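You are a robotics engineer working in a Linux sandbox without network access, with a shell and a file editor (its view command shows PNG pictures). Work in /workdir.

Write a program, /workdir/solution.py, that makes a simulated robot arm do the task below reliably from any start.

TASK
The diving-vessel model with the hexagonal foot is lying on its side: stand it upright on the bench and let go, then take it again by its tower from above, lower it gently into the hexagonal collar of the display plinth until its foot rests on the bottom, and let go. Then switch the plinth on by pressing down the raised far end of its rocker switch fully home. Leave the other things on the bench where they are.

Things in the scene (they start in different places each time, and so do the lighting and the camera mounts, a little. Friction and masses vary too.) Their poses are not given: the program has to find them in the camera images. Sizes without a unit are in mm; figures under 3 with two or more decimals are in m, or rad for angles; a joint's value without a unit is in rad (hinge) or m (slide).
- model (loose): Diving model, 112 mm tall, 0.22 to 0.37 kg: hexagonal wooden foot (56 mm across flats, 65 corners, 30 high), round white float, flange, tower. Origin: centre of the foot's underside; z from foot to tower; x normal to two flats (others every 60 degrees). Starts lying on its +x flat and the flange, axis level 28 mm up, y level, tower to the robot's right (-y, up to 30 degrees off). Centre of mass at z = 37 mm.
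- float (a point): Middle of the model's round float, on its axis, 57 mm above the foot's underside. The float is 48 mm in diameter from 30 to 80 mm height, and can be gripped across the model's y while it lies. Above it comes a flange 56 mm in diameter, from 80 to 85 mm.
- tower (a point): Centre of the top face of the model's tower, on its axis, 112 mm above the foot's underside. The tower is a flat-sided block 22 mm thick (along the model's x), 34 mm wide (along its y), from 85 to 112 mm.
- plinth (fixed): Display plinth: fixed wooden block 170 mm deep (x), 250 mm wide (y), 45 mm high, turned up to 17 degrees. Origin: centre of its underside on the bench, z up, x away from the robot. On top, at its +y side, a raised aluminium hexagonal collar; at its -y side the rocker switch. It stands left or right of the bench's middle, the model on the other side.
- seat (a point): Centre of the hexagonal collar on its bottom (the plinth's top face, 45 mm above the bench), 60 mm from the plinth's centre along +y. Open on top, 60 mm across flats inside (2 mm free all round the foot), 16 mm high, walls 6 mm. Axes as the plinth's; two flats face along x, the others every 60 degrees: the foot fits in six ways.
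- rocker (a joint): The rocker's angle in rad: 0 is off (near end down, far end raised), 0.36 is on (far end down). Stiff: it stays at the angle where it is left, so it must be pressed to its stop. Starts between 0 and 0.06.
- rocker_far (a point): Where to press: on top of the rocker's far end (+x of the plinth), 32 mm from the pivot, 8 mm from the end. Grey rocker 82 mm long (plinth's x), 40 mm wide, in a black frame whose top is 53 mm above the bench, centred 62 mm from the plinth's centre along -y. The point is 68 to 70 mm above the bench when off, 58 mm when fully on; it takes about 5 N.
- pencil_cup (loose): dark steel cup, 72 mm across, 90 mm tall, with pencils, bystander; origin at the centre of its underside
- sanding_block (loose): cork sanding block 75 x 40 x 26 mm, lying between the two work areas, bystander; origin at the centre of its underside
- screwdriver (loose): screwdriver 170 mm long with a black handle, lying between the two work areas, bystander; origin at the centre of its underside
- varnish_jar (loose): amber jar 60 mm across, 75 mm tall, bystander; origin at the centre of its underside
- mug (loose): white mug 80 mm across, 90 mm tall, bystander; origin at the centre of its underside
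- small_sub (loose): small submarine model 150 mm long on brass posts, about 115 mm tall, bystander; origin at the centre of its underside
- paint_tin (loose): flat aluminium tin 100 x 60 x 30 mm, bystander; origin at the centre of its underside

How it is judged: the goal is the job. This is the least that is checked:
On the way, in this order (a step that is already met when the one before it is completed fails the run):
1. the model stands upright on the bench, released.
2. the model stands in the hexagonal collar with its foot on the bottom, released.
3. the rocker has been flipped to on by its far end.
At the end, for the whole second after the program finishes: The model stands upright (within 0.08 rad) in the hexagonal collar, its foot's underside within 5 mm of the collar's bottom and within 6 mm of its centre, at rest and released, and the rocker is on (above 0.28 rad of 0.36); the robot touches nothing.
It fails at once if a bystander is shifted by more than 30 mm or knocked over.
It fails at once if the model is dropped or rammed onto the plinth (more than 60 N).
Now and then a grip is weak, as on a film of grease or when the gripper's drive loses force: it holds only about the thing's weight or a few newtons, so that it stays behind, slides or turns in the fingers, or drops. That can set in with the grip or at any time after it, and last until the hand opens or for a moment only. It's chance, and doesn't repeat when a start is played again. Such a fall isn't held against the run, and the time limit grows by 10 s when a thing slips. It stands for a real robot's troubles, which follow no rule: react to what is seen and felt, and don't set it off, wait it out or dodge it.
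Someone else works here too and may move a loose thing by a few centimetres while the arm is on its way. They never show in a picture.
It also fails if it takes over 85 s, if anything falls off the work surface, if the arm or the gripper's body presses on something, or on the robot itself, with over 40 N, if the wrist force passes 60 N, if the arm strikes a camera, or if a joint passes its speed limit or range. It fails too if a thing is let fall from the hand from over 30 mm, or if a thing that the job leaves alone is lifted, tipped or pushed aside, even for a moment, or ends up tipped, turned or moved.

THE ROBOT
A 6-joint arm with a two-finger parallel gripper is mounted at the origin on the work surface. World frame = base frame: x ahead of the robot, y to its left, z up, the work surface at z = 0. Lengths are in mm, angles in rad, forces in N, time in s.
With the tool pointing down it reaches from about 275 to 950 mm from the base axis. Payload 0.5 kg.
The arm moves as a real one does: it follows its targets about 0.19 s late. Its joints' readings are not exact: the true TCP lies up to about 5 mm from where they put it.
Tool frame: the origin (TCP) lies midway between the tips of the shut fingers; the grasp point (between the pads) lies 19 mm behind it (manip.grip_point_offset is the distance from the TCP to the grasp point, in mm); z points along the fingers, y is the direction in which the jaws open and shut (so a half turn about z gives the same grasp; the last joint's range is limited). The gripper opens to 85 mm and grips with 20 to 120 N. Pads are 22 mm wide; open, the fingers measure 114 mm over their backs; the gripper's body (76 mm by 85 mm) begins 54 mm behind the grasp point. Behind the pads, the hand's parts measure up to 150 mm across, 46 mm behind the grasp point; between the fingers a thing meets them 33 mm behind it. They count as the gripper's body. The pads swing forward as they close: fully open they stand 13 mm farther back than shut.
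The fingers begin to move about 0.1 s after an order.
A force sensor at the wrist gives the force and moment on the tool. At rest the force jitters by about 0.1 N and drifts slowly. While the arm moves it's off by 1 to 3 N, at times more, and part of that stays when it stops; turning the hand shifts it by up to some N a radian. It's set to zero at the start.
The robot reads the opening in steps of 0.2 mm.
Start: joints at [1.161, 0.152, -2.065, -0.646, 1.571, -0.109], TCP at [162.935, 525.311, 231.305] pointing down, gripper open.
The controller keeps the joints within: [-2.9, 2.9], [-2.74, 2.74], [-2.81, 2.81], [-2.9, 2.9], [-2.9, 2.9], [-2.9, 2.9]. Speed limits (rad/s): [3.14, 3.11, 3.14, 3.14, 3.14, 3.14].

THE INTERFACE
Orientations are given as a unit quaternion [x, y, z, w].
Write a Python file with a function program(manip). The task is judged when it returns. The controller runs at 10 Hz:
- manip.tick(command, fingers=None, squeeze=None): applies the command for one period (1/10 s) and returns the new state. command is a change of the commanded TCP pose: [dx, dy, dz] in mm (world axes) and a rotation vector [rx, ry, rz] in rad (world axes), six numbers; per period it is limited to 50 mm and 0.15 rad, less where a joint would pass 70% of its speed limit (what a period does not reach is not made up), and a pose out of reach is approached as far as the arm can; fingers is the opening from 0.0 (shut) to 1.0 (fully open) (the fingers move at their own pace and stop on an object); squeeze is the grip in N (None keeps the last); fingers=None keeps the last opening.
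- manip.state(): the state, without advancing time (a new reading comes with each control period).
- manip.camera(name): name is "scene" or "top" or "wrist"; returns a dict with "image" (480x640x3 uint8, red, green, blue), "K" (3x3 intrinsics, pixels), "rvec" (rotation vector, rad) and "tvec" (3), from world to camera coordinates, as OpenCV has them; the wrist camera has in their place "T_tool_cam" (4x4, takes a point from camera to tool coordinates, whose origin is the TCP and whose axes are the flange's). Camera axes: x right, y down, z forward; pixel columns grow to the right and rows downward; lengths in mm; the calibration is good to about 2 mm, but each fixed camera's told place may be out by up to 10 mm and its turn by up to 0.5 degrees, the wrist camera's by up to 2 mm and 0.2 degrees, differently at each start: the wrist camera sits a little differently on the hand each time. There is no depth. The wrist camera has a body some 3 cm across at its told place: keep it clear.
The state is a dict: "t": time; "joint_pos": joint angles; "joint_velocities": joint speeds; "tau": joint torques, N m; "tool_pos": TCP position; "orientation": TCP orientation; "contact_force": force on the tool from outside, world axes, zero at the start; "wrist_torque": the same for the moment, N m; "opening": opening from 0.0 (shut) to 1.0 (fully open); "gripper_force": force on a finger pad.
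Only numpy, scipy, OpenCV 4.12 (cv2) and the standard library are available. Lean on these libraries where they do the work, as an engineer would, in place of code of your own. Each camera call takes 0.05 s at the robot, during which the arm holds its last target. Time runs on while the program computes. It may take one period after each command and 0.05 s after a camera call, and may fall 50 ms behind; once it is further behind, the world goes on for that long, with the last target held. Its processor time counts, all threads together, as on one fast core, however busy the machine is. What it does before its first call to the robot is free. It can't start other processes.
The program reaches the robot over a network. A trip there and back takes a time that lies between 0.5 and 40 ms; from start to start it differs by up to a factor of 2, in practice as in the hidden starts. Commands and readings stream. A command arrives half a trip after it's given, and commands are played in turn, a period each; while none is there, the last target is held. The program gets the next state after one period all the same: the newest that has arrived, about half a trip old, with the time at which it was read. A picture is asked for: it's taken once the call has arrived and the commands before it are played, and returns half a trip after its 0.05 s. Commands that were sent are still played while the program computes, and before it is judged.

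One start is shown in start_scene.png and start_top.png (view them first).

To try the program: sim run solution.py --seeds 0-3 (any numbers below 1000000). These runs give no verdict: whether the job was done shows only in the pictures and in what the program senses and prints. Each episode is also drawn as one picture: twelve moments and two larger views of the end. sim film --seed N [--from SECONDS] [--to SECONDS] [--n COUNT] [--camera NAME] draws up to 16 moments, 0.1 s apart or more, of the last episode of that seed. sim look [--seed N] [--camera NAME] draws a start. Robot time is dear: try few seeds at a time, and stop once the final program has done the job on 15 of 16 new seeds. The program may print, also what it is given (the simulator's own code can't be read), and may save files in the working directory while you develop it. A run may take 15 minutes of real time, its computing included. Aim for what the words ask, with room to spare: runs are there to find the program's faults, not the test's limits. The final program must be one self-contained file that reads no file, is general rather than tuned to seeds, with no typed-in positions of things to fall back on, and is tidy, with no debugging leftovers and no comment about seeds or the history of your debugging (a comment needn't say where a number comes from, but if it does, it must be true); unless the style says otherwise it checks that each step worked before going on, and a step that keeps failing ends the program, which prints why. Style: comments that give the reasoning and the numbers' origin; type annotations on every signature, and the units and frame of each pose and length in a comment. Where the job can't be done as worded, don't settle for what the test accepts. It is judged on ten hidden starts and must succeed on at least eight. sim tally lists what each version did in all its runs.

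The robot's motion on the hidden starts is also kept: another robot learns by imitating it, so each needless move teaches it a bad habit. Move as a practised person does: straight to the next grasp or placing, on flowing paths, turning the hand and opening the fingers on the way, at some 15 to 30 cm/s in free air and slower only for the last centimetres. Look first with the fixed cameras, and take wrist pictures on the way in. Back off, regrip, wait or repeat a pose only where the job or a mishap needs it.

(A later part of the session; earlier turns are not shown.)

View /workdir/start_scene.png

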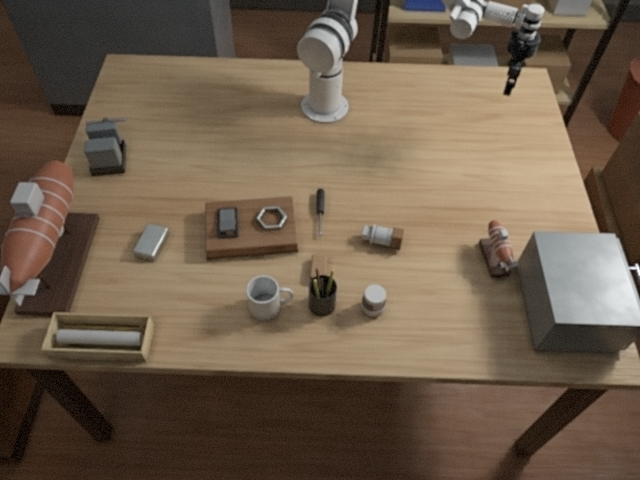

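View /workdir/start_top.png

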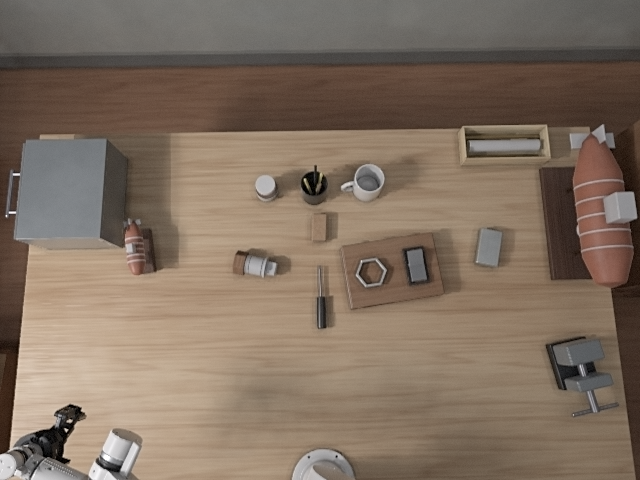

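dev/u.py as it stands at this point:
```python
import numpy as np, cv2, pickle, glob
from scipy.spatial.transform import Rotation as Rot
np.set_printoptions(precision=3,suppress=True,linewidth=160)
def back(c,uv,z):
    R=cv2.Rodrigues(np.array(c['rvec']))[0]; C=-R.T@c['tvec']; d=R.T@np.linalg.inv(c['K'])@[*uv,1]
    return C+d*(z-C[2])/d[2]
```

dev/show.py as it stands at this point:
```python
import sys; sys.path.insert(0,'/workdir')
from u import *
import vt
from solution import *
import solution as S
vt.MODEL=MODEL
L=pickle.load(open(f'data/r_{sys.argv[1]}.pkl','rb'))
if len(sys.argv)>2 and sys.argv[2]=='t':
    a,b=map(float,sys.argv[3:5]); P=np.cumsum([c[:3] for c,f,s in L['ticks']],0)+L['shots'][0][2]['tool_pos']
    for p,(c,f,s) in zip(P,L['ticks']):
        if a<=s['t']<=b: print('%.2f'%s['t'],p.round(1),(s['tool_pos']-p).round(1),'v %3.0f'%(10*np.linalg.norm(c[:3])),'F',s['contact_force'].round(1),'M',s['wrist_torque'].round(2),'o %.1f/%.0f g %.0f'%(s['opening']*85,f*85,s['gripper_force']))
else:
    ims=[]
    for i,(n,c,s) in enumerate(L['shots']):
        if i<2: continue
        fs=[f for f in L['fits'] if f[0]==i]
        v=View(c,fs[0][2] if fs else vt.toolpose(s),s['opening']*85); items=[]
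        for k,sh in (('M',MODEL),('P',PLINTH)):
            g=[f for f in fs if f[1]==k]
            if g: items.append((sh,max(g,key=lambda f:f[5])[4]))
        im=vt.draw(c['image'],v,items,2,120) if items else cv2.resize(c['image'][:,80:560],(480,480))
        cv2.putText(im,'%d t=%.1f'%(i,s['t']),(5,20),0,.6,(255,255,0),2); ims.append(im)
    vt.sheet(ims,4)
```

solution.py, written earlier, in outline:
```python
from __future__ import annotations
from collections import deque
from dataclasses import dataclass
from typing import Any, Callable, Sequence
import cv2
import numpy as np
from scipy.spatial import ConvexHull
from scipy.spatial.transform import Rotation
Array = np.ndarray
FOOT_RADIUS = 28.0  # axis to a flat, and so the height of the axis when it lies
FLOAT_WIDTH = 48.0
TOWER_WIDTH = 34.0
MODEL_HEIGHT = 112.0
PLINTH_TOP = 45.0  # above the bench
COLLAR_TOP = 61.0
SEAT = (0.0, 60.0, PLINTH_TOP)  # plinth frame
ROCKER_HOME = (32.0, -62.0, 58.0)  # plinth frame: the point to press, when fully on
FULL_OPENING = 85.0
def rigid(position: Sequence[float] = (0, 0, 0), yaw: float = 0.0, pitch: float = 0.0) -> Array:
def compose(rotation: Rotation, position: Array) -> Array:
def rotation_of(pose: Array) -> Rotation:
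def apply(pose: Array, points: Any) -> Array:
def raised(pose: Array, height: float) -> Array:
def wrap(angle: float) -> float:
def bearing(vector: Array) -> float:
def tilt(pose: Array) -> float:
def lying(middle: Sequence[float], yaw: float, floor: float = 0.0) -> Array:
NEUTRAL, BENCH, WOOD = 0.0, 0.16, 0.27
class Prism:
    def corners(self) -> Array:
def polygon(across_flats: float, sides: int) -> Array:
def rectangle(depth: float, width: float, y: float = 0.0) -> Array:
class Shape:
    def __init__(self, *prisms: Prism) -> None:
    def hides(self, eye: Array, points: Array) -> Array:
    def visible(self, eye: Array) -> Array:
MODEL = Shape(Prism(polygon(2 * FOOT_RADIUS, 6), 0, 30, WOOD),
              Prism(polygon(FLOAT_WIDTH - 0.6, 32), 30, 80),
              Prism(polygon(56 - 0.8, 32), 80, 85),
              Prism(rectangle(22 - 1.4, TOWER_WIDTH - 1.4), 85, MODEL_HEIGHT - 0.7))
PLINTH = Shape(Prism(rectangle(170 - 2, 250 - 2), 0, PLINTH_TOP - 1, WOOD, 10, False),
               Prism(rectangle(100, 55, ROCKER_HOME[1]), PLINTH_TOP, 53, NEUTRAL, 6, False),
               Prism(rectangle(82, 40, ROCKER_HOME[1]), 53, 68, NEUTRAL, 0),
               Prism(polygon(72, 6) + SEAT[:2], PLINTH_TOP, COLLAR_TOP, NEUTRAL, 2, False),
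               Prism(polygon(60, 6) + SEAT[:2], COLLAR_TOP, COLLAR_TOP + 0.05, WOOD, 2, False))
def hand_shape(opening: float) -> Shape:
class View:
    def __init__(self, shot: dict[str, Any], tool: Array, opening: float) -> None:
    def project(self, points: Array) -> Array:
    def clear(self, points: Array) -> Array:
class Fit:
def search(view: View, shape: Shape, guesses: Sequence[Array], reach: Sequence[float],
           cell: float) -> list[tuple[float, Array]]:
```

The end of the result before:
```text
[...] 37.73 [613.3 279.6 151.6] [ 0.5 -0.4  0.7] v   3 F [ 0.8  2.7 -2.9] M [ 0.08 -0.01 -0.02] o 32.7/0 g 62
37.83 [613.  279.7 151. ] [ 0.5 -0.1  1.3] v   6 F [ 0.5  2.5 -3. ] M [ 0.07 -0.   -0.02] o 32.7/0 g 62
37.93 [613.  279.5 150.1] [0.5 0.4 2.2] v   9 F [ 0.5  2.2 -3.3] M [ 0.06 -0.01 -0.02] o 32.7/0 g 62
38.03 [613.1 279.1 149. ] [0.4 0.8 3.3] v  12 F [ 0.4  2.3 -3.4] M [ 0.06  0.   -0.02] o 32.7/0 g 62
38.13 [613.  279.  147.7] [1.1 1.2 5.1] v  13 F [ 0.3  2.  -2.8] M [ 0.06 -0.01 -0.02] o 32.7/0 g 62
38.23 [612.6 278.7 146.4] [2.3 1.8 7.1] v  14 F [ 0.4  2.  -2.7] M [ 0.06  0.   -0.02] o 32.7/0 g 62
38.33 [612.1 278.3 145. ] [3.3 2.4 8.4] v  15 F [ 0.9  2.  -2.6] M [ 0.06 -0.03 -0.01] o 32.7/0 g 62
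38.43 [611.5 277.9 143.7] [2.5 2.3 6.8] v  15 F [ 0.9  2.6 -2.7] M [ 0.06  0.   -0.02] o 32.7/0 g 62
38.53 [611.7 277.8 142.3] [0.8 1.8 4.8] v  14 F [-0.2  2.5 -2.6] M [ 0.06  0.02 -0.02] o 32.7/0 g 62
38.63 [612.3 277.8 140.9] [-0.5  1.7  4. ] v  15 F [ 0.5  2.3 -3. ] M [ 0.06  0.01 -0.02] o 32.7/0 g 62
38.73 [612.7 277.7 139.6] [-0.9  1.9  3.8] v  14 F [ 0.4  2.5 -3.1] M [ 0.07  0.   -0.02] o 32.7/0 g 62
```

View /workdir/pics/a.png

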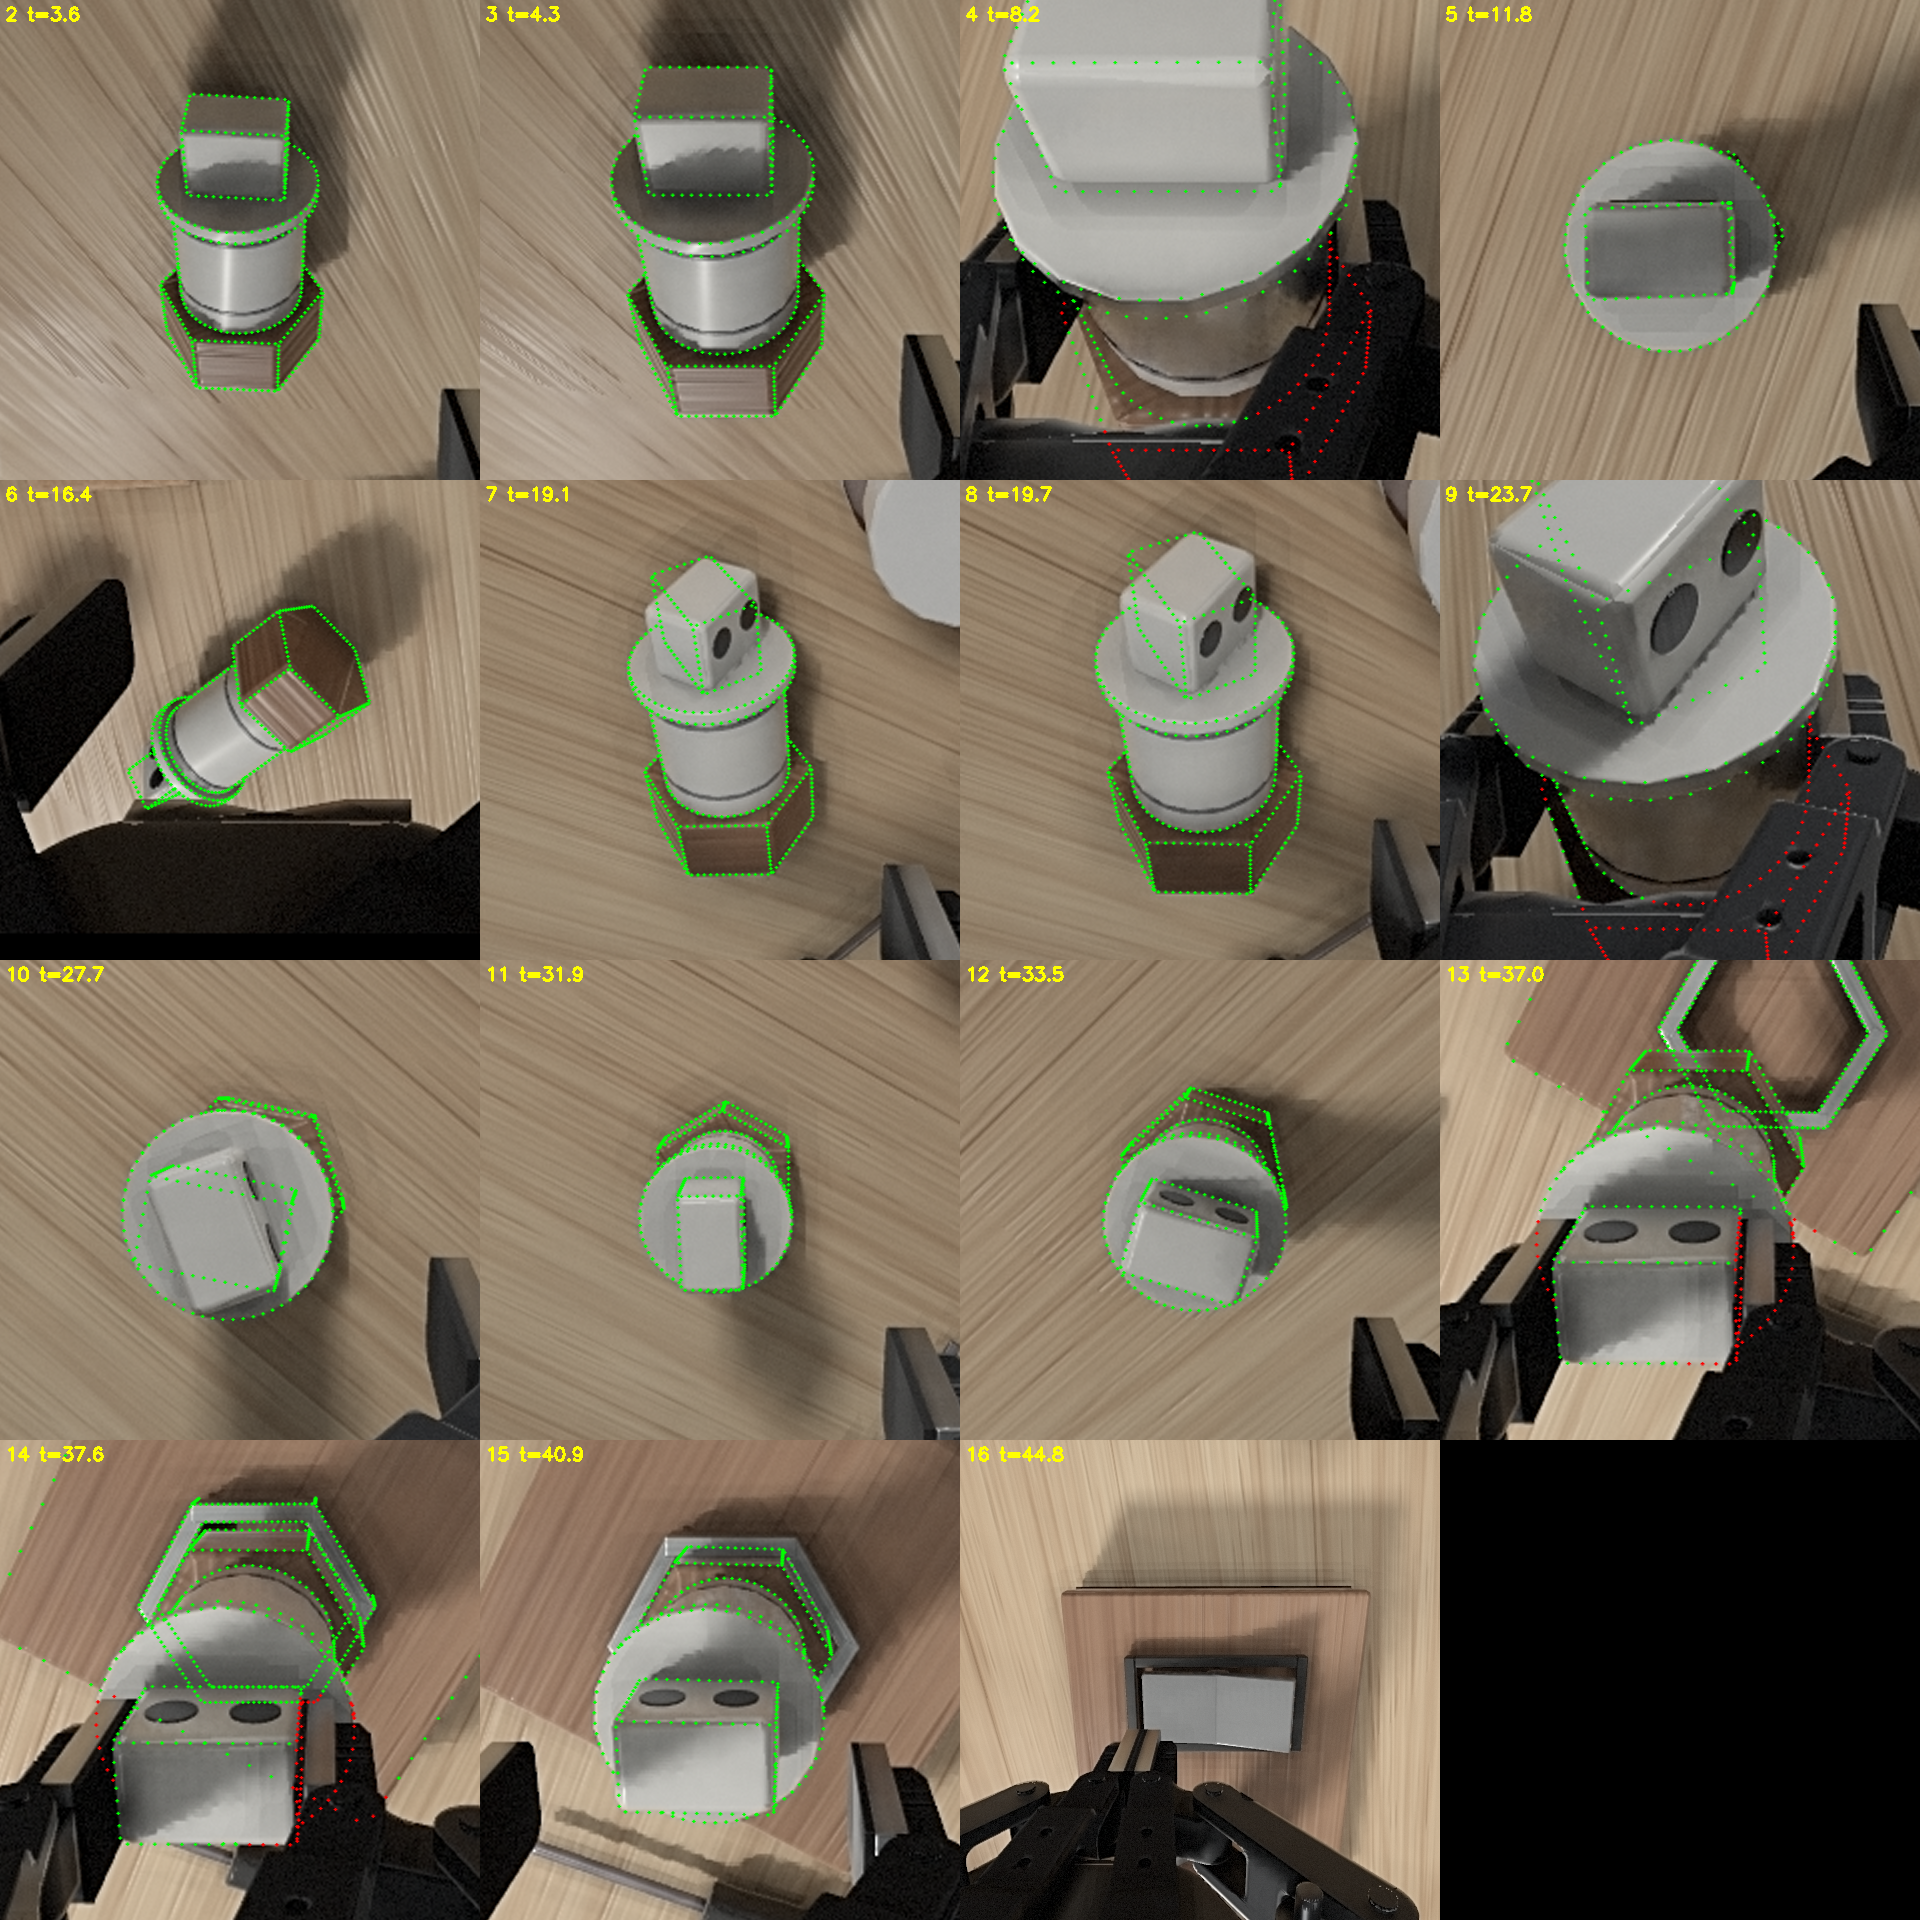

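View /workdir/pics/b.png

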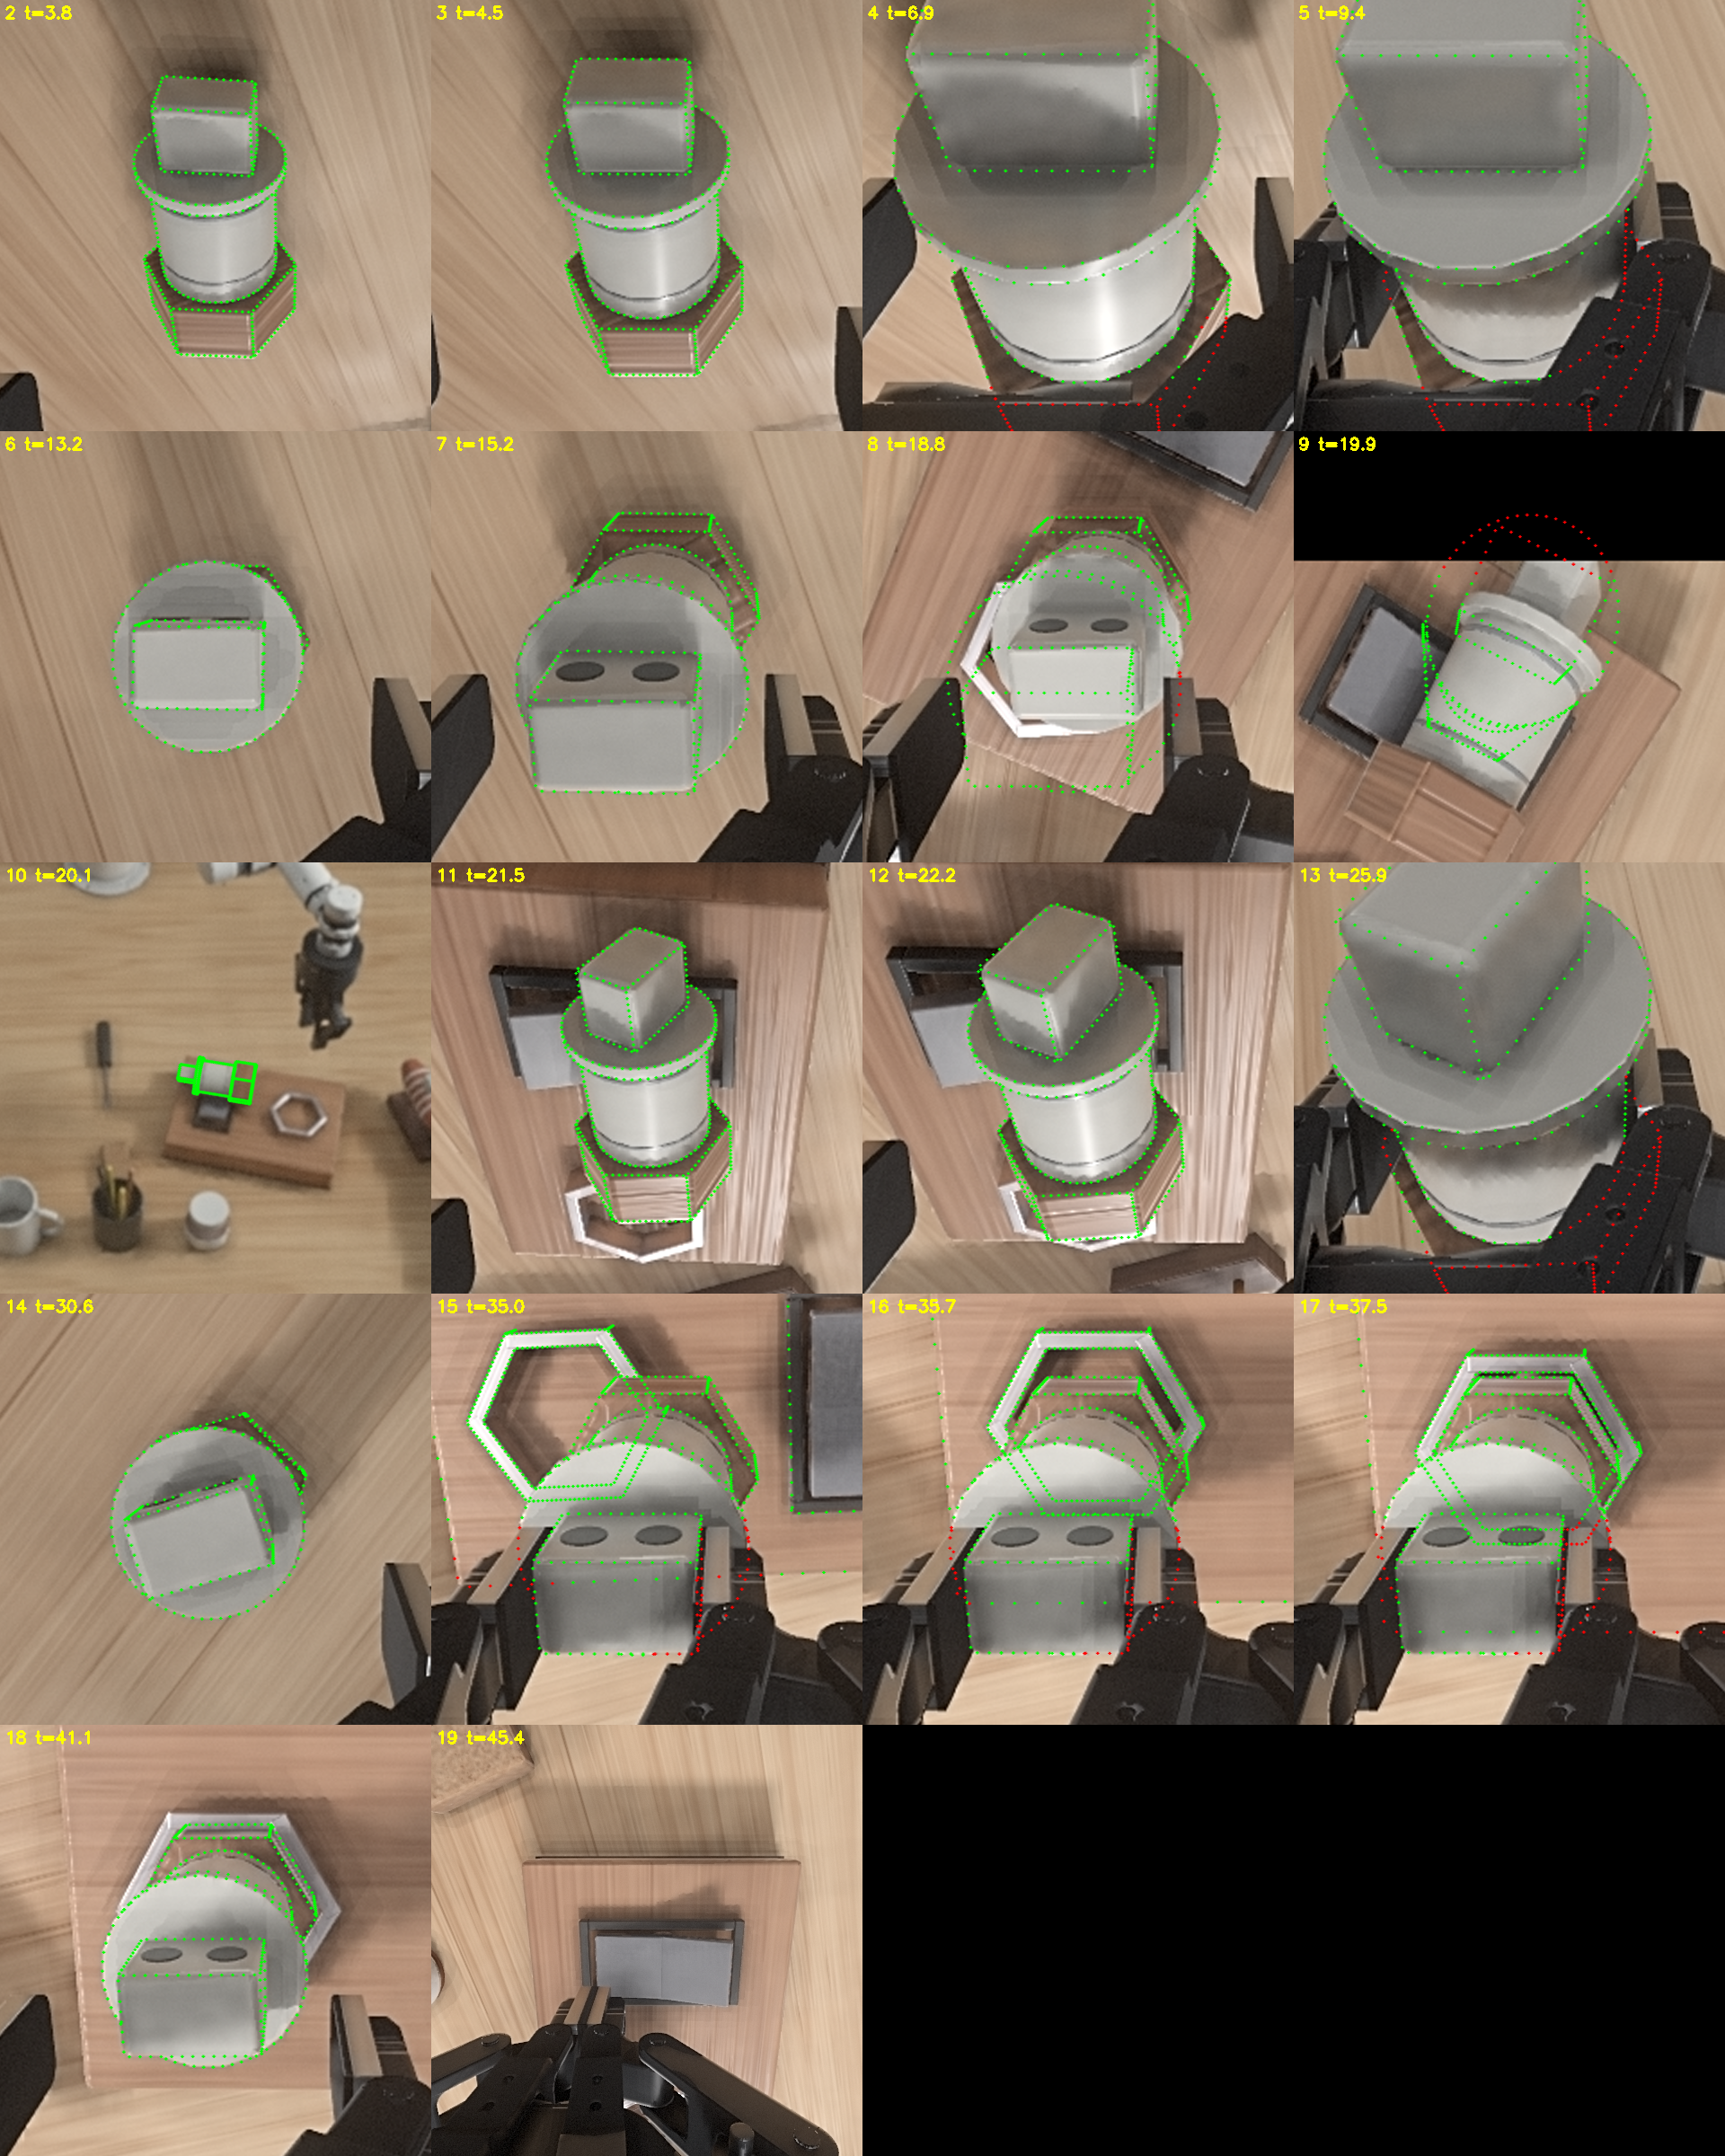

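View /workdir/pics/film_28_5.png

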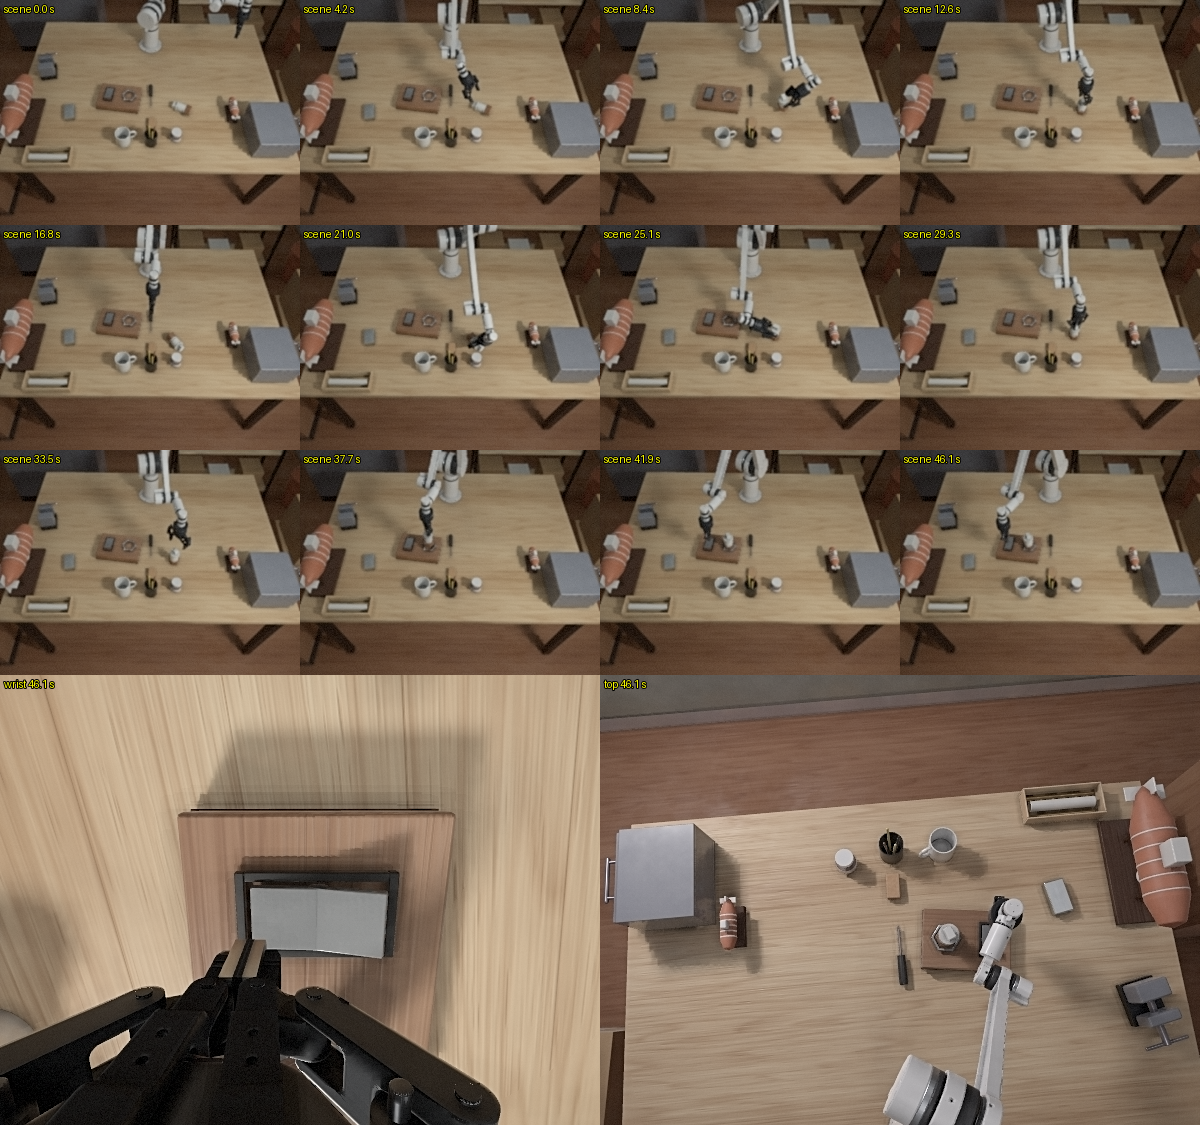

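```bash
cd /workdir; cat > dev/ik.py <<'E'
import sys; sys.path.insert(0,'/workdir')
from u import *
from scipy.optimize import least_squares
M=Rot.from_matrix([[0,-1,0],[0,0,-1],[1,0,0]])
def fk(q,pts=False):
    R1=Rot.from_euler('z',q[0]);R2=R1*Rot.from_euler('y',q[1]);R3=R1*Rot.from_euler('y',q[1]-q[2]);R4=R1*Rot.from_euler('y',q[1]-q[2]+q[3])
    O=R4*Rot.from_euler('z',q[4])*Rot.from_euler('y',-q[5])*M
    j4=np.array([0,0,259.58])+R1.apply([0,59.96,0])+R2.apply([0,0,436.74])+R3.apply([0,0,409.65]); w=j4+R4.apply([0,0,153.6])
    return (j4,w) if pts else (w+O.apply([0,0,213.35]),O)
def ik(p,R,q):
    def r(q): a,b=fk(q); return np.r_[a-p,200*(b*R.inv()).as_rotvec()]
    return least_squares(r,q,method='lm').x
if __name__=='__main__':
    L=pickle.load(open(f'data/r_{sys.argv[1]}.pkl','rb')); a,b=map(float,sys.argv[2:4])
    s=L['shots'][0][2]; p=np.array([162.935,525.311,231.305]); R=Rot.from_quat(s['orientation']); qs=[]
    for c,f,s in L['ticks']:
        p=p+c[:3]; R=Rot.from_rotvec(c[3:])*R
        if a-.3<=s['t']<=b:
            qs.append(ik(p,R,s['joint_pos']))
            if len(qs)>3: print('%.2f'%s['t'],'dq cmd',((qs[-1]-qs[-2])*1e3)[:4].round(1),'err',((s['joint_pos']-qs[-3])*1e3)[:5].round(1),'v',(s['joint_velocities']*100)[:4].round(1),(s['tool_pos']-fk(qs[-3])[0]).round(1))
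E
python3 dev/ik.py 62598 35.2 39.6; echo; python3 dev/ik.py 51976 16.5 19.2; echo; python3 dev/ik.py 40597 37.2 39.6
```

```text
35.30 dq cmd [ -0.6   9.2  -0.8 -10.9] err [-3.  -2.4 -4.8 -1.6 -0.8] v [ 6.2 11.7  5.8 -2. ] [-0.8 -2.6 -0.4]
35.40 dq cmd [ -0.9   9.9   1.4 -10. ] err [-2.4 -1.6 -3.6 -1.4 -0.9] v [  2.2  10.7   1.6 -10.4] [-0.5 -2.1 -0.4]
35.50 dq cmd [-1.1  9.8  2.7 -8.9] err [-1.  -0.4 -1.5 -0.7 -1.2] v [  0.   10.1   1.2 -10.5] [-0.2 -1.  -0.3]
35.60 dq cmd [-0.9  8.4  2.3 -7.7] err [ 0.  -0.4 -1.  -0.7 -1.2] v [-0.  10.   2.4 -9.6] [-0.2 -0.3 -0.1]
35.77 dq cmd [-0.6  6.4  0.9 -6.3] err [ 1.2  4.2  0.  -4.9 -1.1] v [ 0.   5.9  1.3 -4.9] [ 0.4  0.7 -2. ]
35.87 dq cmd [-0.7  3.8 -0.3 -4.4] err [ 2.1  0.8 -1.  -2.7 -1.3] v [ 0.1  4.5  1.1 -5.8] [-0.5  1.  -0.6]
35.97 dq cmd [-2.4  3.   0.3 -2.4] err [ 2.6 -0.9 -1.3 -1.6 -1.3] v [ 0.   4.3  0.1 -4.7] [-0.8  1.3  0.3]
36.07 dq cmd [-1.7  1.4 -1.5 -2.6] err [ 2.9 -0.7 -0.9 -1.1 -2.3] v [-1.5  3.6  0.  -3.4] [-0.8  1.3  0.3]
36.17 dq cmd [-1.3  1.4 -1.1 -2.3] err [ 3.  -0.8 -1.2 -1.8 -2.5] v [-2.7  2.1 -0.  -2.9] [-0.8  1.3  0.3]
36.27 dq cmd [-0.7  1.8 -0.9 -2.7] err [ 2.  -0.4  0.3 -2.  -2.2] v [-2.2  1.5 -0.1 -2.8] [0.2 1.  0.7]
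36.37 dq cmd [ 0.3  1.5 -2.  -3.5] err [ 1.4 -0.2  1.4 -2.4 -2.3] v [-1.5  1.6  0.1 -2.8] [0.9 0.8 1.2]
36.47 dq cmd [ 0.5  1.3 -2.2 -3.6] err [ 1.1 -0.4  2.3 -2.6 -2.2] v [-0.5  1.7  0.2 -3.3] [1.5 0.8 1.7]
36.57 dq cmd [ 0.4  1.3 -2.3 -3.6] err [ 0.7 -0.3  3.3 -2.6 -1.7] v [ 0.1  1.3 -2.6 -3.7] [2.  0.8 2.1]
36.67 dq cmd [ 0.3  1.4 -2.3 -3.6] err [ 0.2 -0.4  2.1 -3.  -1.4] v [-0.1  0.7 -2.6 -7.6] [1.7 0.4 1.7]
36.77 dq cmd [ 0.  -3.5  8.2  6.1] err [-0.3 -1.2  2.  -2.8 -1.2] v [-0.   1.5 -3.2 -0.8] [1.8 0.2 2.1]
36.87 dq cmd [-0.  -0.6  0.2  0.8] err [-0.5 -1.4  2.3  0.9 -1.2] v [ 0.1 -0.2  0.4 -0.4] [ 1.3 -0.2  1.8]
36.97 dq cmd [ 0.1 -1.8  0.7  3.2] err [-0.6  2.1 -5.9 -5.3  0.2] v [ 0.1  0.1 -0.2  0.4] [-1.8 -1.  -3.3]
37.07 dq cmd [ 0.3 -2.3  0.9  4.7] err [-0.6  2.7 -6.1 -4.1  0.2] v [-0.1  0.1  0.   4.8] [-2.2 -1.1 -4. ]
37.17 dq cmd [ 0.3 -2.3  1.   4.7] err [-0.7  4.4 -5.2 -2.7  0. ] v [ 0.  -0.5  2.6  4.3] [-2.1 -1.3 -4.9]
37.27 dq cmd [ 0.3 -1.7  0.7  3.9] err [-0.9  4.4 -3.4 -2.9 -0.3] v [-0.  -4.   2.4  4.3] [-1.2 -1.2 -4.1]
37.37 dq cmd [ 0.1 -0.6  0.3  1.5] err [-1.2  2.7 -2.2 -3.2 -0.7] v [-0.  -4.   1.7  4.1] [-0.3 -1.1 -2.3]
37.47 dq cmd [0. 0. 0. 0.] err [-1.5  1.4 -1.6 -3.7 -1. ] v [-0.  -2.1  0.9  2.9] [ 0.3 -1.2 -1.1]
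37.63 dq cmd [ 0.   0.2 -0.1 -0.3] err [-1.6  0.4 -1.3 -2.8 -1.2] v [ 0.1 -0.1 -0.1  0.4] [ 0.4 -1.2 -0.4]
37.73 dq cmd [-0.1  0.5 -0.4 -1. ] err [-1.1  0.3 -1.3 -2.6 -1.2] v [ 0.9  0.2  0.1 -0. ] [ 0.3 -0.9 -0.4]
37.83 dq cmd [ 0.2  0.5 -1.1 -2. ] err [-0.4  0.1 -1.2 -2.3 -1.1] v [ 0.3 -0.1 -0.1 -0.2] [ 0.1 -0.5 -0.2]
37.93 dq cmd [-0.4  1.2 -1.1 -2.6] err [ 0.1 -0.4 -0.8 -1.3 -1.3] v [0.3 0.  0.  0.1] [-0.  -0.2  0.1]
38.03 dq cmd [-0.6  1.6 -1.2 -3.1] err [ 0.1 -0.9  0.3  0.7 -1.5] v [ 0.  -0.1 -0.  -0.7] [ 0.2 -0.2  0.6]
38.13 dq cmd [-0.2  1.8 -1.2 -3.2] err [ 0.5 -2.1  1.4 -0.3 -1.8] v [ 0.1 -0.  -0.1 -4.1] [0.9 0.3 2.1]
38.23 dq cmd [-0.2  1.4 -2.2 -3.6] err [ 1.  -3.7  2.6 -0.9 -2. ] v [-0.   0.  -0.1 -3.6] [1.6 0.8 3.8]
38.33 dq cmd [-0.3  1.  -2.8 -3.8] err [ 1.3 -4.9  3.2 -1.9 -2.2] v [-0.   1.8 -2.3 -4.1] [2.1 1.2 5. ]
38.43 dq cmd [-0.3  1.1 -2.7 -3.8] err [ 1.5 -3.6  1.6 -1.8 -2.1] v [-0.   3.1 -4.5 -3.3] [1.2 1.  3.4]
38.53 dq cmd [-0.2  2.5 -0.3 -2.8] err [ 1.8 -1.7  0.1 -1.7 -2.1] v [-0.1  2.5 -3.6 -3.7] [0.2 0.9 1.5]
38.63 dq cmd [-0.3  3.1  0.9 -2.3] err [ 2.1 -0.4  0.4 -1.5 -1.8] v [ 0.1  2.4 -1.4 -3.4] [0.1 1.1 0.7]
38.73 dq cmd [-0.4  2.7  0.2 -2.6] err [ 2.3 -0.1  0.2 -1.8 -1.5] v [-0.1  3.  -0.1 -2.8] [-0.1  1.3  0.4]
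38.83 dq cmd [-0.3  2.6 -0.2 -2.7] err [ 2.6 -0.3 -0.7 -2.1 -1.4] v [ 0.   3.  -0.1 -2.8] [-0.5  1.3  0.2]
38.93 dq cmd [-0.3  2.6  0.1 -2.4] err [ 2.8 -0.2 -0.9 -2.2 -1.2] v [-0.8  2.7  0.1 -2.5] [-0.6  1.5  0.1]
39.03 dq cmd [-0.3  2.1 -0.1 -2.2] err [ 2.1 -0.1 -0.7 -2.2 -1.3] v [-1.2  2.6 -0.1 -2.2] [-0.4  1.1  0.1]
39.13 dq cmd [ 0.2  1.7 -0.3 -2. ] err [ 1.3 -0.2 -0.8 -2.1 -1.3] v [-0.9  2.1 -0.  -2.1] [-0.2  0.6  0.1]
39.23 dq cmd [ 0.5  1.4 -0.3 -1.7] err [ 1.  -0.2 -0.7 -2.1 -1.3] v [-0.2  1.9 -0.1 -2.1] [-0.1  0.4  0.2]
39.33 dq cmd [ 0.4  1.2 -0.3 -1.6] err [ 0.7 -0.2 -0.7 -2.2 -1.3] v [-0.2  1.5 -0.6 -1.9] [0.  0.2 0.2]
39.43 dq cmd [ 0.3  1.2 -0.4 -1.6] err [ 0.2 -0.2 -1.1 -2.1 -1.2] v [-0.3  1.3 -0.4 -1.5] [-0.  -0.2 -0. ]
39.53 dq cmd [ 0.4  1.4 -0.  -1.4] err [-0.3 -0.1 -1.1 -2.2 -1.3] v [-0.1  1.3 -0.3 -1.9] [ 0.1 -0.4 -0. ]

16.57 dq cmd [ 4.9  9.5  0.5 -9.3] err [-4.2 -3.2 -4.2 -2.7 -2.1] v [17.2 14.4 12.3  0. ] [ 0.1 -3.2  0.5]
16.67 dq cmd [  1.    8.3  -3.4 -12.3] err [-3.9 -2.3 -4.1  0.7 -2. ] v [ 9.7 11.4  4.6 -1.5] [-0.7 -3.3 -0.6]
16.77 dq cmd [  1.    7.8  -3.  -11.4] err [-2.2 -1.4 -2.9  1.4 -2.1] v [  4.    9.3  -0.  -11.2] [-0.7 -2.3 -0.6]
16.87 dq cmd [ 0.7  6.5 -2.4 -9.4] err [-0.6 -1.1  0.4  2.3 -2.2] v [  1.7   8.1   0.1 -11.5] [ 0.1 -0.9  0.5]
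16.97 dq cmd [ 0.4  5.3 -1.9 -7.5] err [-0.3 -1.1  3.4  2.6 -2.2] v [  1.1   7.3  -0.1 -10.4] [ 1.4 -0.2  1.9]
17.14 dq cmd [ 0.1  3.8 -1.4 -5.4] err [ 0.3  2.5  3.1 -2.4 -2. ] v [ 0.5  3.8 -3.5 -4.5] [1.8 0.4 0.2]
17.24 dq cmd [-0.   2.9 -1.2 -4.2] err [ 0.3  0.2  2.   0.2 -2. ] v [ 0.5  2.8 -2.5 -5.2] [0.9 0.1 0.7]
17.34 dq cmd [-0.1  1.6 -2.9 -4.7] err [ 0.4 -0.6  1.4  0.7 -2. ] v [ 0.2  3.  -1.8 -4.6] [0.6 0.  0.9]
17.44 dq cmd [-0.2  2.  -1.7 -4.1] err [ 0.5 -0.8  0.4  0.3 -2. ] v [ 0.   2.4 -2.5 -4.3] [ 0.2 -0.   0.7]
17.54 dq cmd [-0.2  2.3 -1.  -3.8] err [ 0.5 -0.1  0.9  0.6 -1.8] v [-0.1  2.2 -2.4 -4.2] [0.3 0.1 0.4]
17.64 dq cmd [-0.1  2.1 -1.3 -4. ] err [ 0.7 -0.1  0.7  0.5 -1.6] v [-0.   2.1 -1.5 -3.7] [0.1 0.2 0.3]
17.74 dq cmd [-0.2  2.2 -1.2 -4. ] err [ 0.9 -0.2  0.3  0.3 -1.3] v [ 0.   2.2 -1.5 -4.2] [-0.   0.3  0.2]
17.84 dq cmd [-0.2  2.3 -1.1 -4. ] err [ 0.9 -0.2  0.4  0.3 -0.9] v [ 0.   2.4 -1.4 -4. ] [-0.   0.4  0.2]
17.94 dq cmd [-0.2  2.2 -1.3 -4. ] err [ 1.2 -0.1  0.3  0.3 -0.6] v [-0.   2.3 -1.3 -3.8] [-0.2  0.6  0.1]
18.04 dq cmd [-0.3  2.3 -1.2 -4. ] err [ 1.5 -0.1  0.2  0.3 -0.9] v [-0.1  2.1 -1.4 -3.8] [-0.3  0.7  0.1]
18.14 dq cmd [-0.2  2.3 -1.2 -4. ] err [ 1.7 -0.1  0.2  0.3 -1.1] v [ 0.1  2.3 -1.4 -4.2] [-0.3  0.8  0.1]
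18.24 dq cmd [-0.2  2.3 -1.2 -4. ] err [ 2.  -0.1  0.2  0.3 -1.4] v [-0.   2.2 -1.4 -4.3] [-0.4  0.9  0.1]
18.34 dq cmd [-0.2  2.1 -1.1 -3.7] err [ 2.2 -0.1  0.2  0.3 -1.6] v [ 0.1  2.2 -1.2 -4.2] [-0.5  1.   0.1]
18.44 dq cmd [-0.2  1.9 -0.9 -3.1] err [ 2.4 -0.1  0.2  0.4 -1.7] v [ 0.   2.1 -1.1 -4. ] [-0.5  1.1  0.1]
18.54 dq cmd [-0.2  1.6 -0.7 -2.5] err [ 2.6 -0.1  0.2  0.5 -1.7] v [ 0.1  1.9 -0.9 -3.5] [-0.6  1.2  0.1]
18.64 dq cmd [-0.2  1.4 -0.4 -1.9] err [ 2.8 -0.2  0.3  0.5 -1.8] v [-0.1  1.9 -0.8 -3. ] [-0.6  1.3  0.1]
18.74 dq cmd [-0.2  1.3 -0.4 -1.7] err [ 2.5 -0.1  0.3  0.5 -1.7] v [-1.1  1.6 -0.5 -2.6] [-0.5  1.1  0.1]
18.84 dq cmd [ 0.1  1.3 -0.4 -1.7] err [ 1.7 -0.1  0.2  0.4 -1.9] v [-0.9  1.5 -0.4 -1.9] [-0.3  0.6  0.1]
18.94 dq cmd [ 0.5  1.3 -0.3 -1.6] err [ 1.2 -0.1  0.2  0.2 -1.9] v [-0.4  1.3 -0.4 -1.6] [-0.1  0.4  0.1]
19.04 dq cmd [ 0.5  1.3 -0.4 -1.7] err [ 1.  -0.   0.2  0.2 -1.9] v [-0.1  1.4 -0.4 -1.5] [-0.1  0.2  0.1]
19.14 dq cmd [ 0.3  1.3 -0.3 -1.6] err [ 0.5 -0.1  0.1  0.1 -1.9] v [ 0.   1.3 -0.5 -1.4] [ 0.1 -0.1  0.1]

37.33 dq cmd [  1.6  12.   -3.4 -14.6] err [ 6.2 -6.1  1.9 -0.6 -0.6] v [ -9.4   7.5  -4.4 -12.2] [2.2 2.5 4.1]
37.43 dq cmd [  2.1  11.6  -2.4 -13. ] err [ 4.9 -5.1  1.4  0.5 -1.2] v [ -3.3  13.   -4.3 -13.3] [1.5 1.9 3.1]
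37.53 dq cmd [  2.1  10.3  -1.7 -10.9] err [ 2.2 -3.5  0.6  1.5 -3. ] v [ -0.   13.4  -3.5 -13.7] [0.3 0.4 1.8]
37.72 dq cmd [ 1.6  8.2 -1.3 -8.8] err [ 0.1  5.3 -1.3 -5.9 -1. ] v [ 0.1  6.9 -1.3 -6.5] [ 0.  -0.2 -2.4]
37.82 dq cmd [ 0.6  5.6 -1.2 -6.4] err [-2.   0.6 -0.5 -1.9 -1.9] v [-0.   5.2 -0.7 -7.4] [-0.3 -1.4 -0.2]
37.92 dq cmd [ 2.3  4.3 -0.7 -4.8] err [-3.2 -1.9 -0.1 -0.3 -2.6] v [ 1.4  6.1 -1.  -6.9] [-0.4 -2.2  1. ]
38.02 dq cmd [ 0.8  3.1 -1.3 -4.1] err [-1.8 -1.6 -0.2 -0.  -2.2] v [ 2.8  5.4 -1.3 -5.4] [-0.3 -1.4  0.8]
38.12 dq cmd [-0.3  3.2 -0.8 -3.7] err [-1.5 -1.2 -0.5 -0.5 -1.5] v [ 2.3  4.2 -1.  -4.8] [-0.4 -1.   0.4]
38.22 dq cmd [-0.4  3.3 -0.8 -3.9] err [-0.7 -0.7 -0.4 -0.8 -0.7] v [ 1.1  3.4 -0.9 -4.6] [-0.1 -0.5  0.3]
38.32 dq cmd [-0.9  3.  -1.1 -4.1] err [ 0.1 -0.7 -0.4 -1.1  0.1] v [ 0.   3.1 -0.8 -3.9] [0.1 0.  0.4]
38.42 dq cmd [-0.9  3.  -1.1 -4.1] err [ 0.5 -0.7 -0.5 -1.3  0.2] v [-0.2  3.4 -1.  -3.8] [0.2 0.3 0.4]
38.52 dq cmd [-0.7  3.1 -1.  -4.1] err [ 1.4 -0.6 -0.5 -1.1 -0.4] v [-0.   3.1 -1.1 -3.9] [0.2 0.6 0.3]
38.62 dq cmd [-0.7  3.1 -0.9 -4. ] err [ 2.4 -0.5 -0.5 -1.2 -0.8] v [ 0.   3.  -1.  -3.9] [0.3 1.  0.2]
38.72 dq cmd [-0.7  3.1 -0.9 -4. ] err [ 3.1 -0.5 -0.4 -1.1 -1. ] v [-0.   3.  -0.8 -4.1] [0.4 1.3 0.2]
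38.82 dq cmd [-0.7  3.2 -0.9 -4. ] err [ 3.8 -0.5 -0.4 -1.2 -1.2] v [ 0.1  3.1 -0.9 -4. ] [0.4 1.6 0.2]
38.92 dq cmd [-0.6  3.1 -0.9 -4. ] err [ 3.9 -0.4 -0.5 -1.1 -1.2] v [-1.3  3.4 -0.8 -4.1] [0.4 1.7 0.2]
39.02 dq cmd [-0.4  3.  -0.8 -3.8] err [ 2.9 -0.5 -0.5 -1.1 -1.3] v [-1.8  3.1 -0.8 -4.1] [0.3 1.2 0.2]
39.12 dq cmd [ 0.3  2.6 -0.7 -3.3] err [ 2.  -0.4 -0.4 -1.1 -1.5] v [-1.3  3.1 -0.8 -3.7] [0.2 0.7 0.2]
39.22 dq cmd [ 0.6  2.2 -0.6 -2.9] err [ 1.5 -0.5 -0.4 -1.  -1.5] v [-0.6  2.6 -0.6 -3.6] [0.1 0.4 0.2]
39.32 dq cmd [ 0.6  1.9 -0.5 -2.4] err [ 1.  -0.5 -0.5 -1.  -1.5] v [ 0.1  2.7 -0.7 -3.1] [0.  0.2 0.2]
39.42 dq cmd [ 0.5  1.7 -0.4 -2.1] err [ 0.3 -0.5 -0.5 -1.1 -1.5] v [-0.   2.1 -0.7 -2.8] [-0.1 -0.1  0.2]
39.52 dq cmd [ 0.6  1.7 -0.4 -2.2] err [-0.3 -0.3 -0.5 -1.2 -1.5] v [ 0.   1.9 -0.4 -2.6] [-0.1 -0.4  0.2]
```

```bash
cd /workdir; python3 dev/show.py 40597 t 6.2 8.3 | cut -c1-6,45-; cat > dev/rw3.py <<'E'
import sys,time; sys.path.insert(0,'/workdir')
from u import *
from solution import *
rng=np.random.default_rng(0)
for spans in ((7,5,4,3,2,3),(14,10,7,5,3,3),(18,14,10,7,5,3,3)):
  out=[];su=[]
  for tag,i in (('87564',4),('30896',4),('51976',4),('85269',4),('36215',4),('62598',5)):
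    L=pickle.load(open(f'data/r_{tag}.pkl','rb'))
    _,c,s=L['shots'][i]; f=max([f for f in L['fits'] if f[0]==i and f[1]=='M'],key=lambda f:f[5]); v=View(c,f[2],s['opening']*85); ax=v.tool[:3,:3]
    t=refine(v,MODEL,f[4],IN_HAND,ax); su.append(refine(v,MODEL,f[3],IN_HAND,ax,spans).support)
    for k in range(12):
        g=t.pose@rigid(GRIP_POINT,0,rng.uniform(-.09,.09))@rigid((rng.normal(),0,-52+rng.uniform(-3.5,3.5)))
        w=refine(v,MODEL,g,IN_HAND,ax,spans); out.append(np.linalg.norm((np.linalg.inv(t.pose)@w.pose)[:3,3]))
  L=pickle.load(open('data/r_40597.pkl','rb')); _,c,s=L['shots'][4]; fs=[f for f in L['fits'] if f[0]==4]; v=View(c,fs[0][2],s['opening']*85)
  b=max((refine(v,MODEL,f[3],IN_HAND,v.tool[:3,:3],spans) for f in fs),key=lambda f:f.support); T=np.linalg.inv(v.tool)@b.pose
  print(spans,(np.array(out)<2).mean(),np.round(su,2),'|',b.support,T[:3,3],T[:3,2])
E
python3 dev/rw3.py
```

```text
6.22 [ F [-0.8 -4.8  1.3] M [-0.41  0.37 -0.11] o 46.2/0 g 61
6.32 [ 16 F [-0.9 -4.8  1.2] M [-0.42  0.37 -0.1 ] o 46.2/0 g 61
6.42 [ 48 F [-0.7 -5.2  2.6] M [-0.36  0.3  -0.13] o 46.2/0 g 61
6.52 [ v  79 F [ 3.2 -3.9  0.7] M [-0.3  -0.32 -0.41] o 46.2/0 g 61
6.62 [ v  97 F [ 0.8 -3.1 -4.6] M [-0.7   0.29 -0.21] o 46.5/0 g 45
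6.72 [ v  83 F [-0.2 -4.  -2. ] M [-0.7   0.27 -0.23] o 46.0/0 g 66
6.82 [ v  55 F [-0.2 -4.1 -3.6] M [-0.69  0.28 -0.2 ] o 46.0/0 g 66
6.92 [ v  27 F [ 0.1 -3.9 -3.7] M [-0.65  0.26 -0.2 ] o 46.0/0 g 66
7.02 [ 16 F [ 1.3 -4.1 -3.5] M [-0.64  0.24 -0.19] o 46.0/0 g 66
7.12 [ 16 F [-0.6 -4.9 -2.7] M [-0.56  0.14 -0.18] o 46.0/0 g 66
7.22 [ 16 F [ 0.8 -3.6 -2.1] M [-0.46  0.07 -0.17] o 46.0/0 g 66
7.32 [ 16 F [ 0.6 -2.8 -1.8] M [-0.36  0.   -0.15] o 46.0/0 g 66
7.42 [ 16 F [ 0.7 -3.6 -1.5] M [-0.22 -0.04 -0.11] o 46.0/0 g 66
7.52 [ 16 F [ 1.1 -2.1 -1.8] M [-0.11 -0.09 -0.11] o 46.0/0 g 66
7.62 [ 16 F [ 1.3 -3.6 -3.1] M [ 0.   -0.09 -0.09] o 46.0/0 g 66
7.72 [ 16 F [ 2.  -1.9 -1.8] M [ 0.12 -0.1  -0.06] o 46.0/0 g 66
7.82 [ 16 F [ 0.9 -1.9 -2.8] M [ 0.25 -0.1  -0.06] o 46.0/0 g 66
7.92 [ 16 F [ 3.1 -1.5 -2.5] M [ 0.37 -0.07 -0.03] o 46.0/0 g 66
8.02 [ 16 F [ 2.4  0.4 -2.6] M [ 0.5  -0.05 -0.02] o 46.0/0 g 66
8.12 [ 16 F [ 2.1 -1.6 -2.7] M [ 0.6   0.03 -0.  ] o 46.0/0 g 66
8.30 [ 12 F [ 1.   1.  -2.6] M [ 0.83  0.13 -0.  ] o 46.0/0 g 66
(7, 5, 4, 3, 2, 3) 0.8472222222222222 [0.89 0.9  0.77 0.83 0.9  0.9 ] | 0.701933084988619 [-44.245   1.24   10.799] [ 0.868 -0.008 -0.496]
(14, 10, 7, 5, 3, 3) 1.0 [0.89 0.91 0.79 0.84 0.91 0.9 ] | 0.7440375629082108 [-41.962  -0.052  18.987] [ 0.841 -0.012 -0.542]
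(18, 14, 10, 7, 5, 3, 3) 1.0 [0.89 0.91 0.78 0.85 0.91 0.91] | 0.737400404534801 [-37.921  -1.59   21.518] [ 0.801  0.014 -0.599]
```

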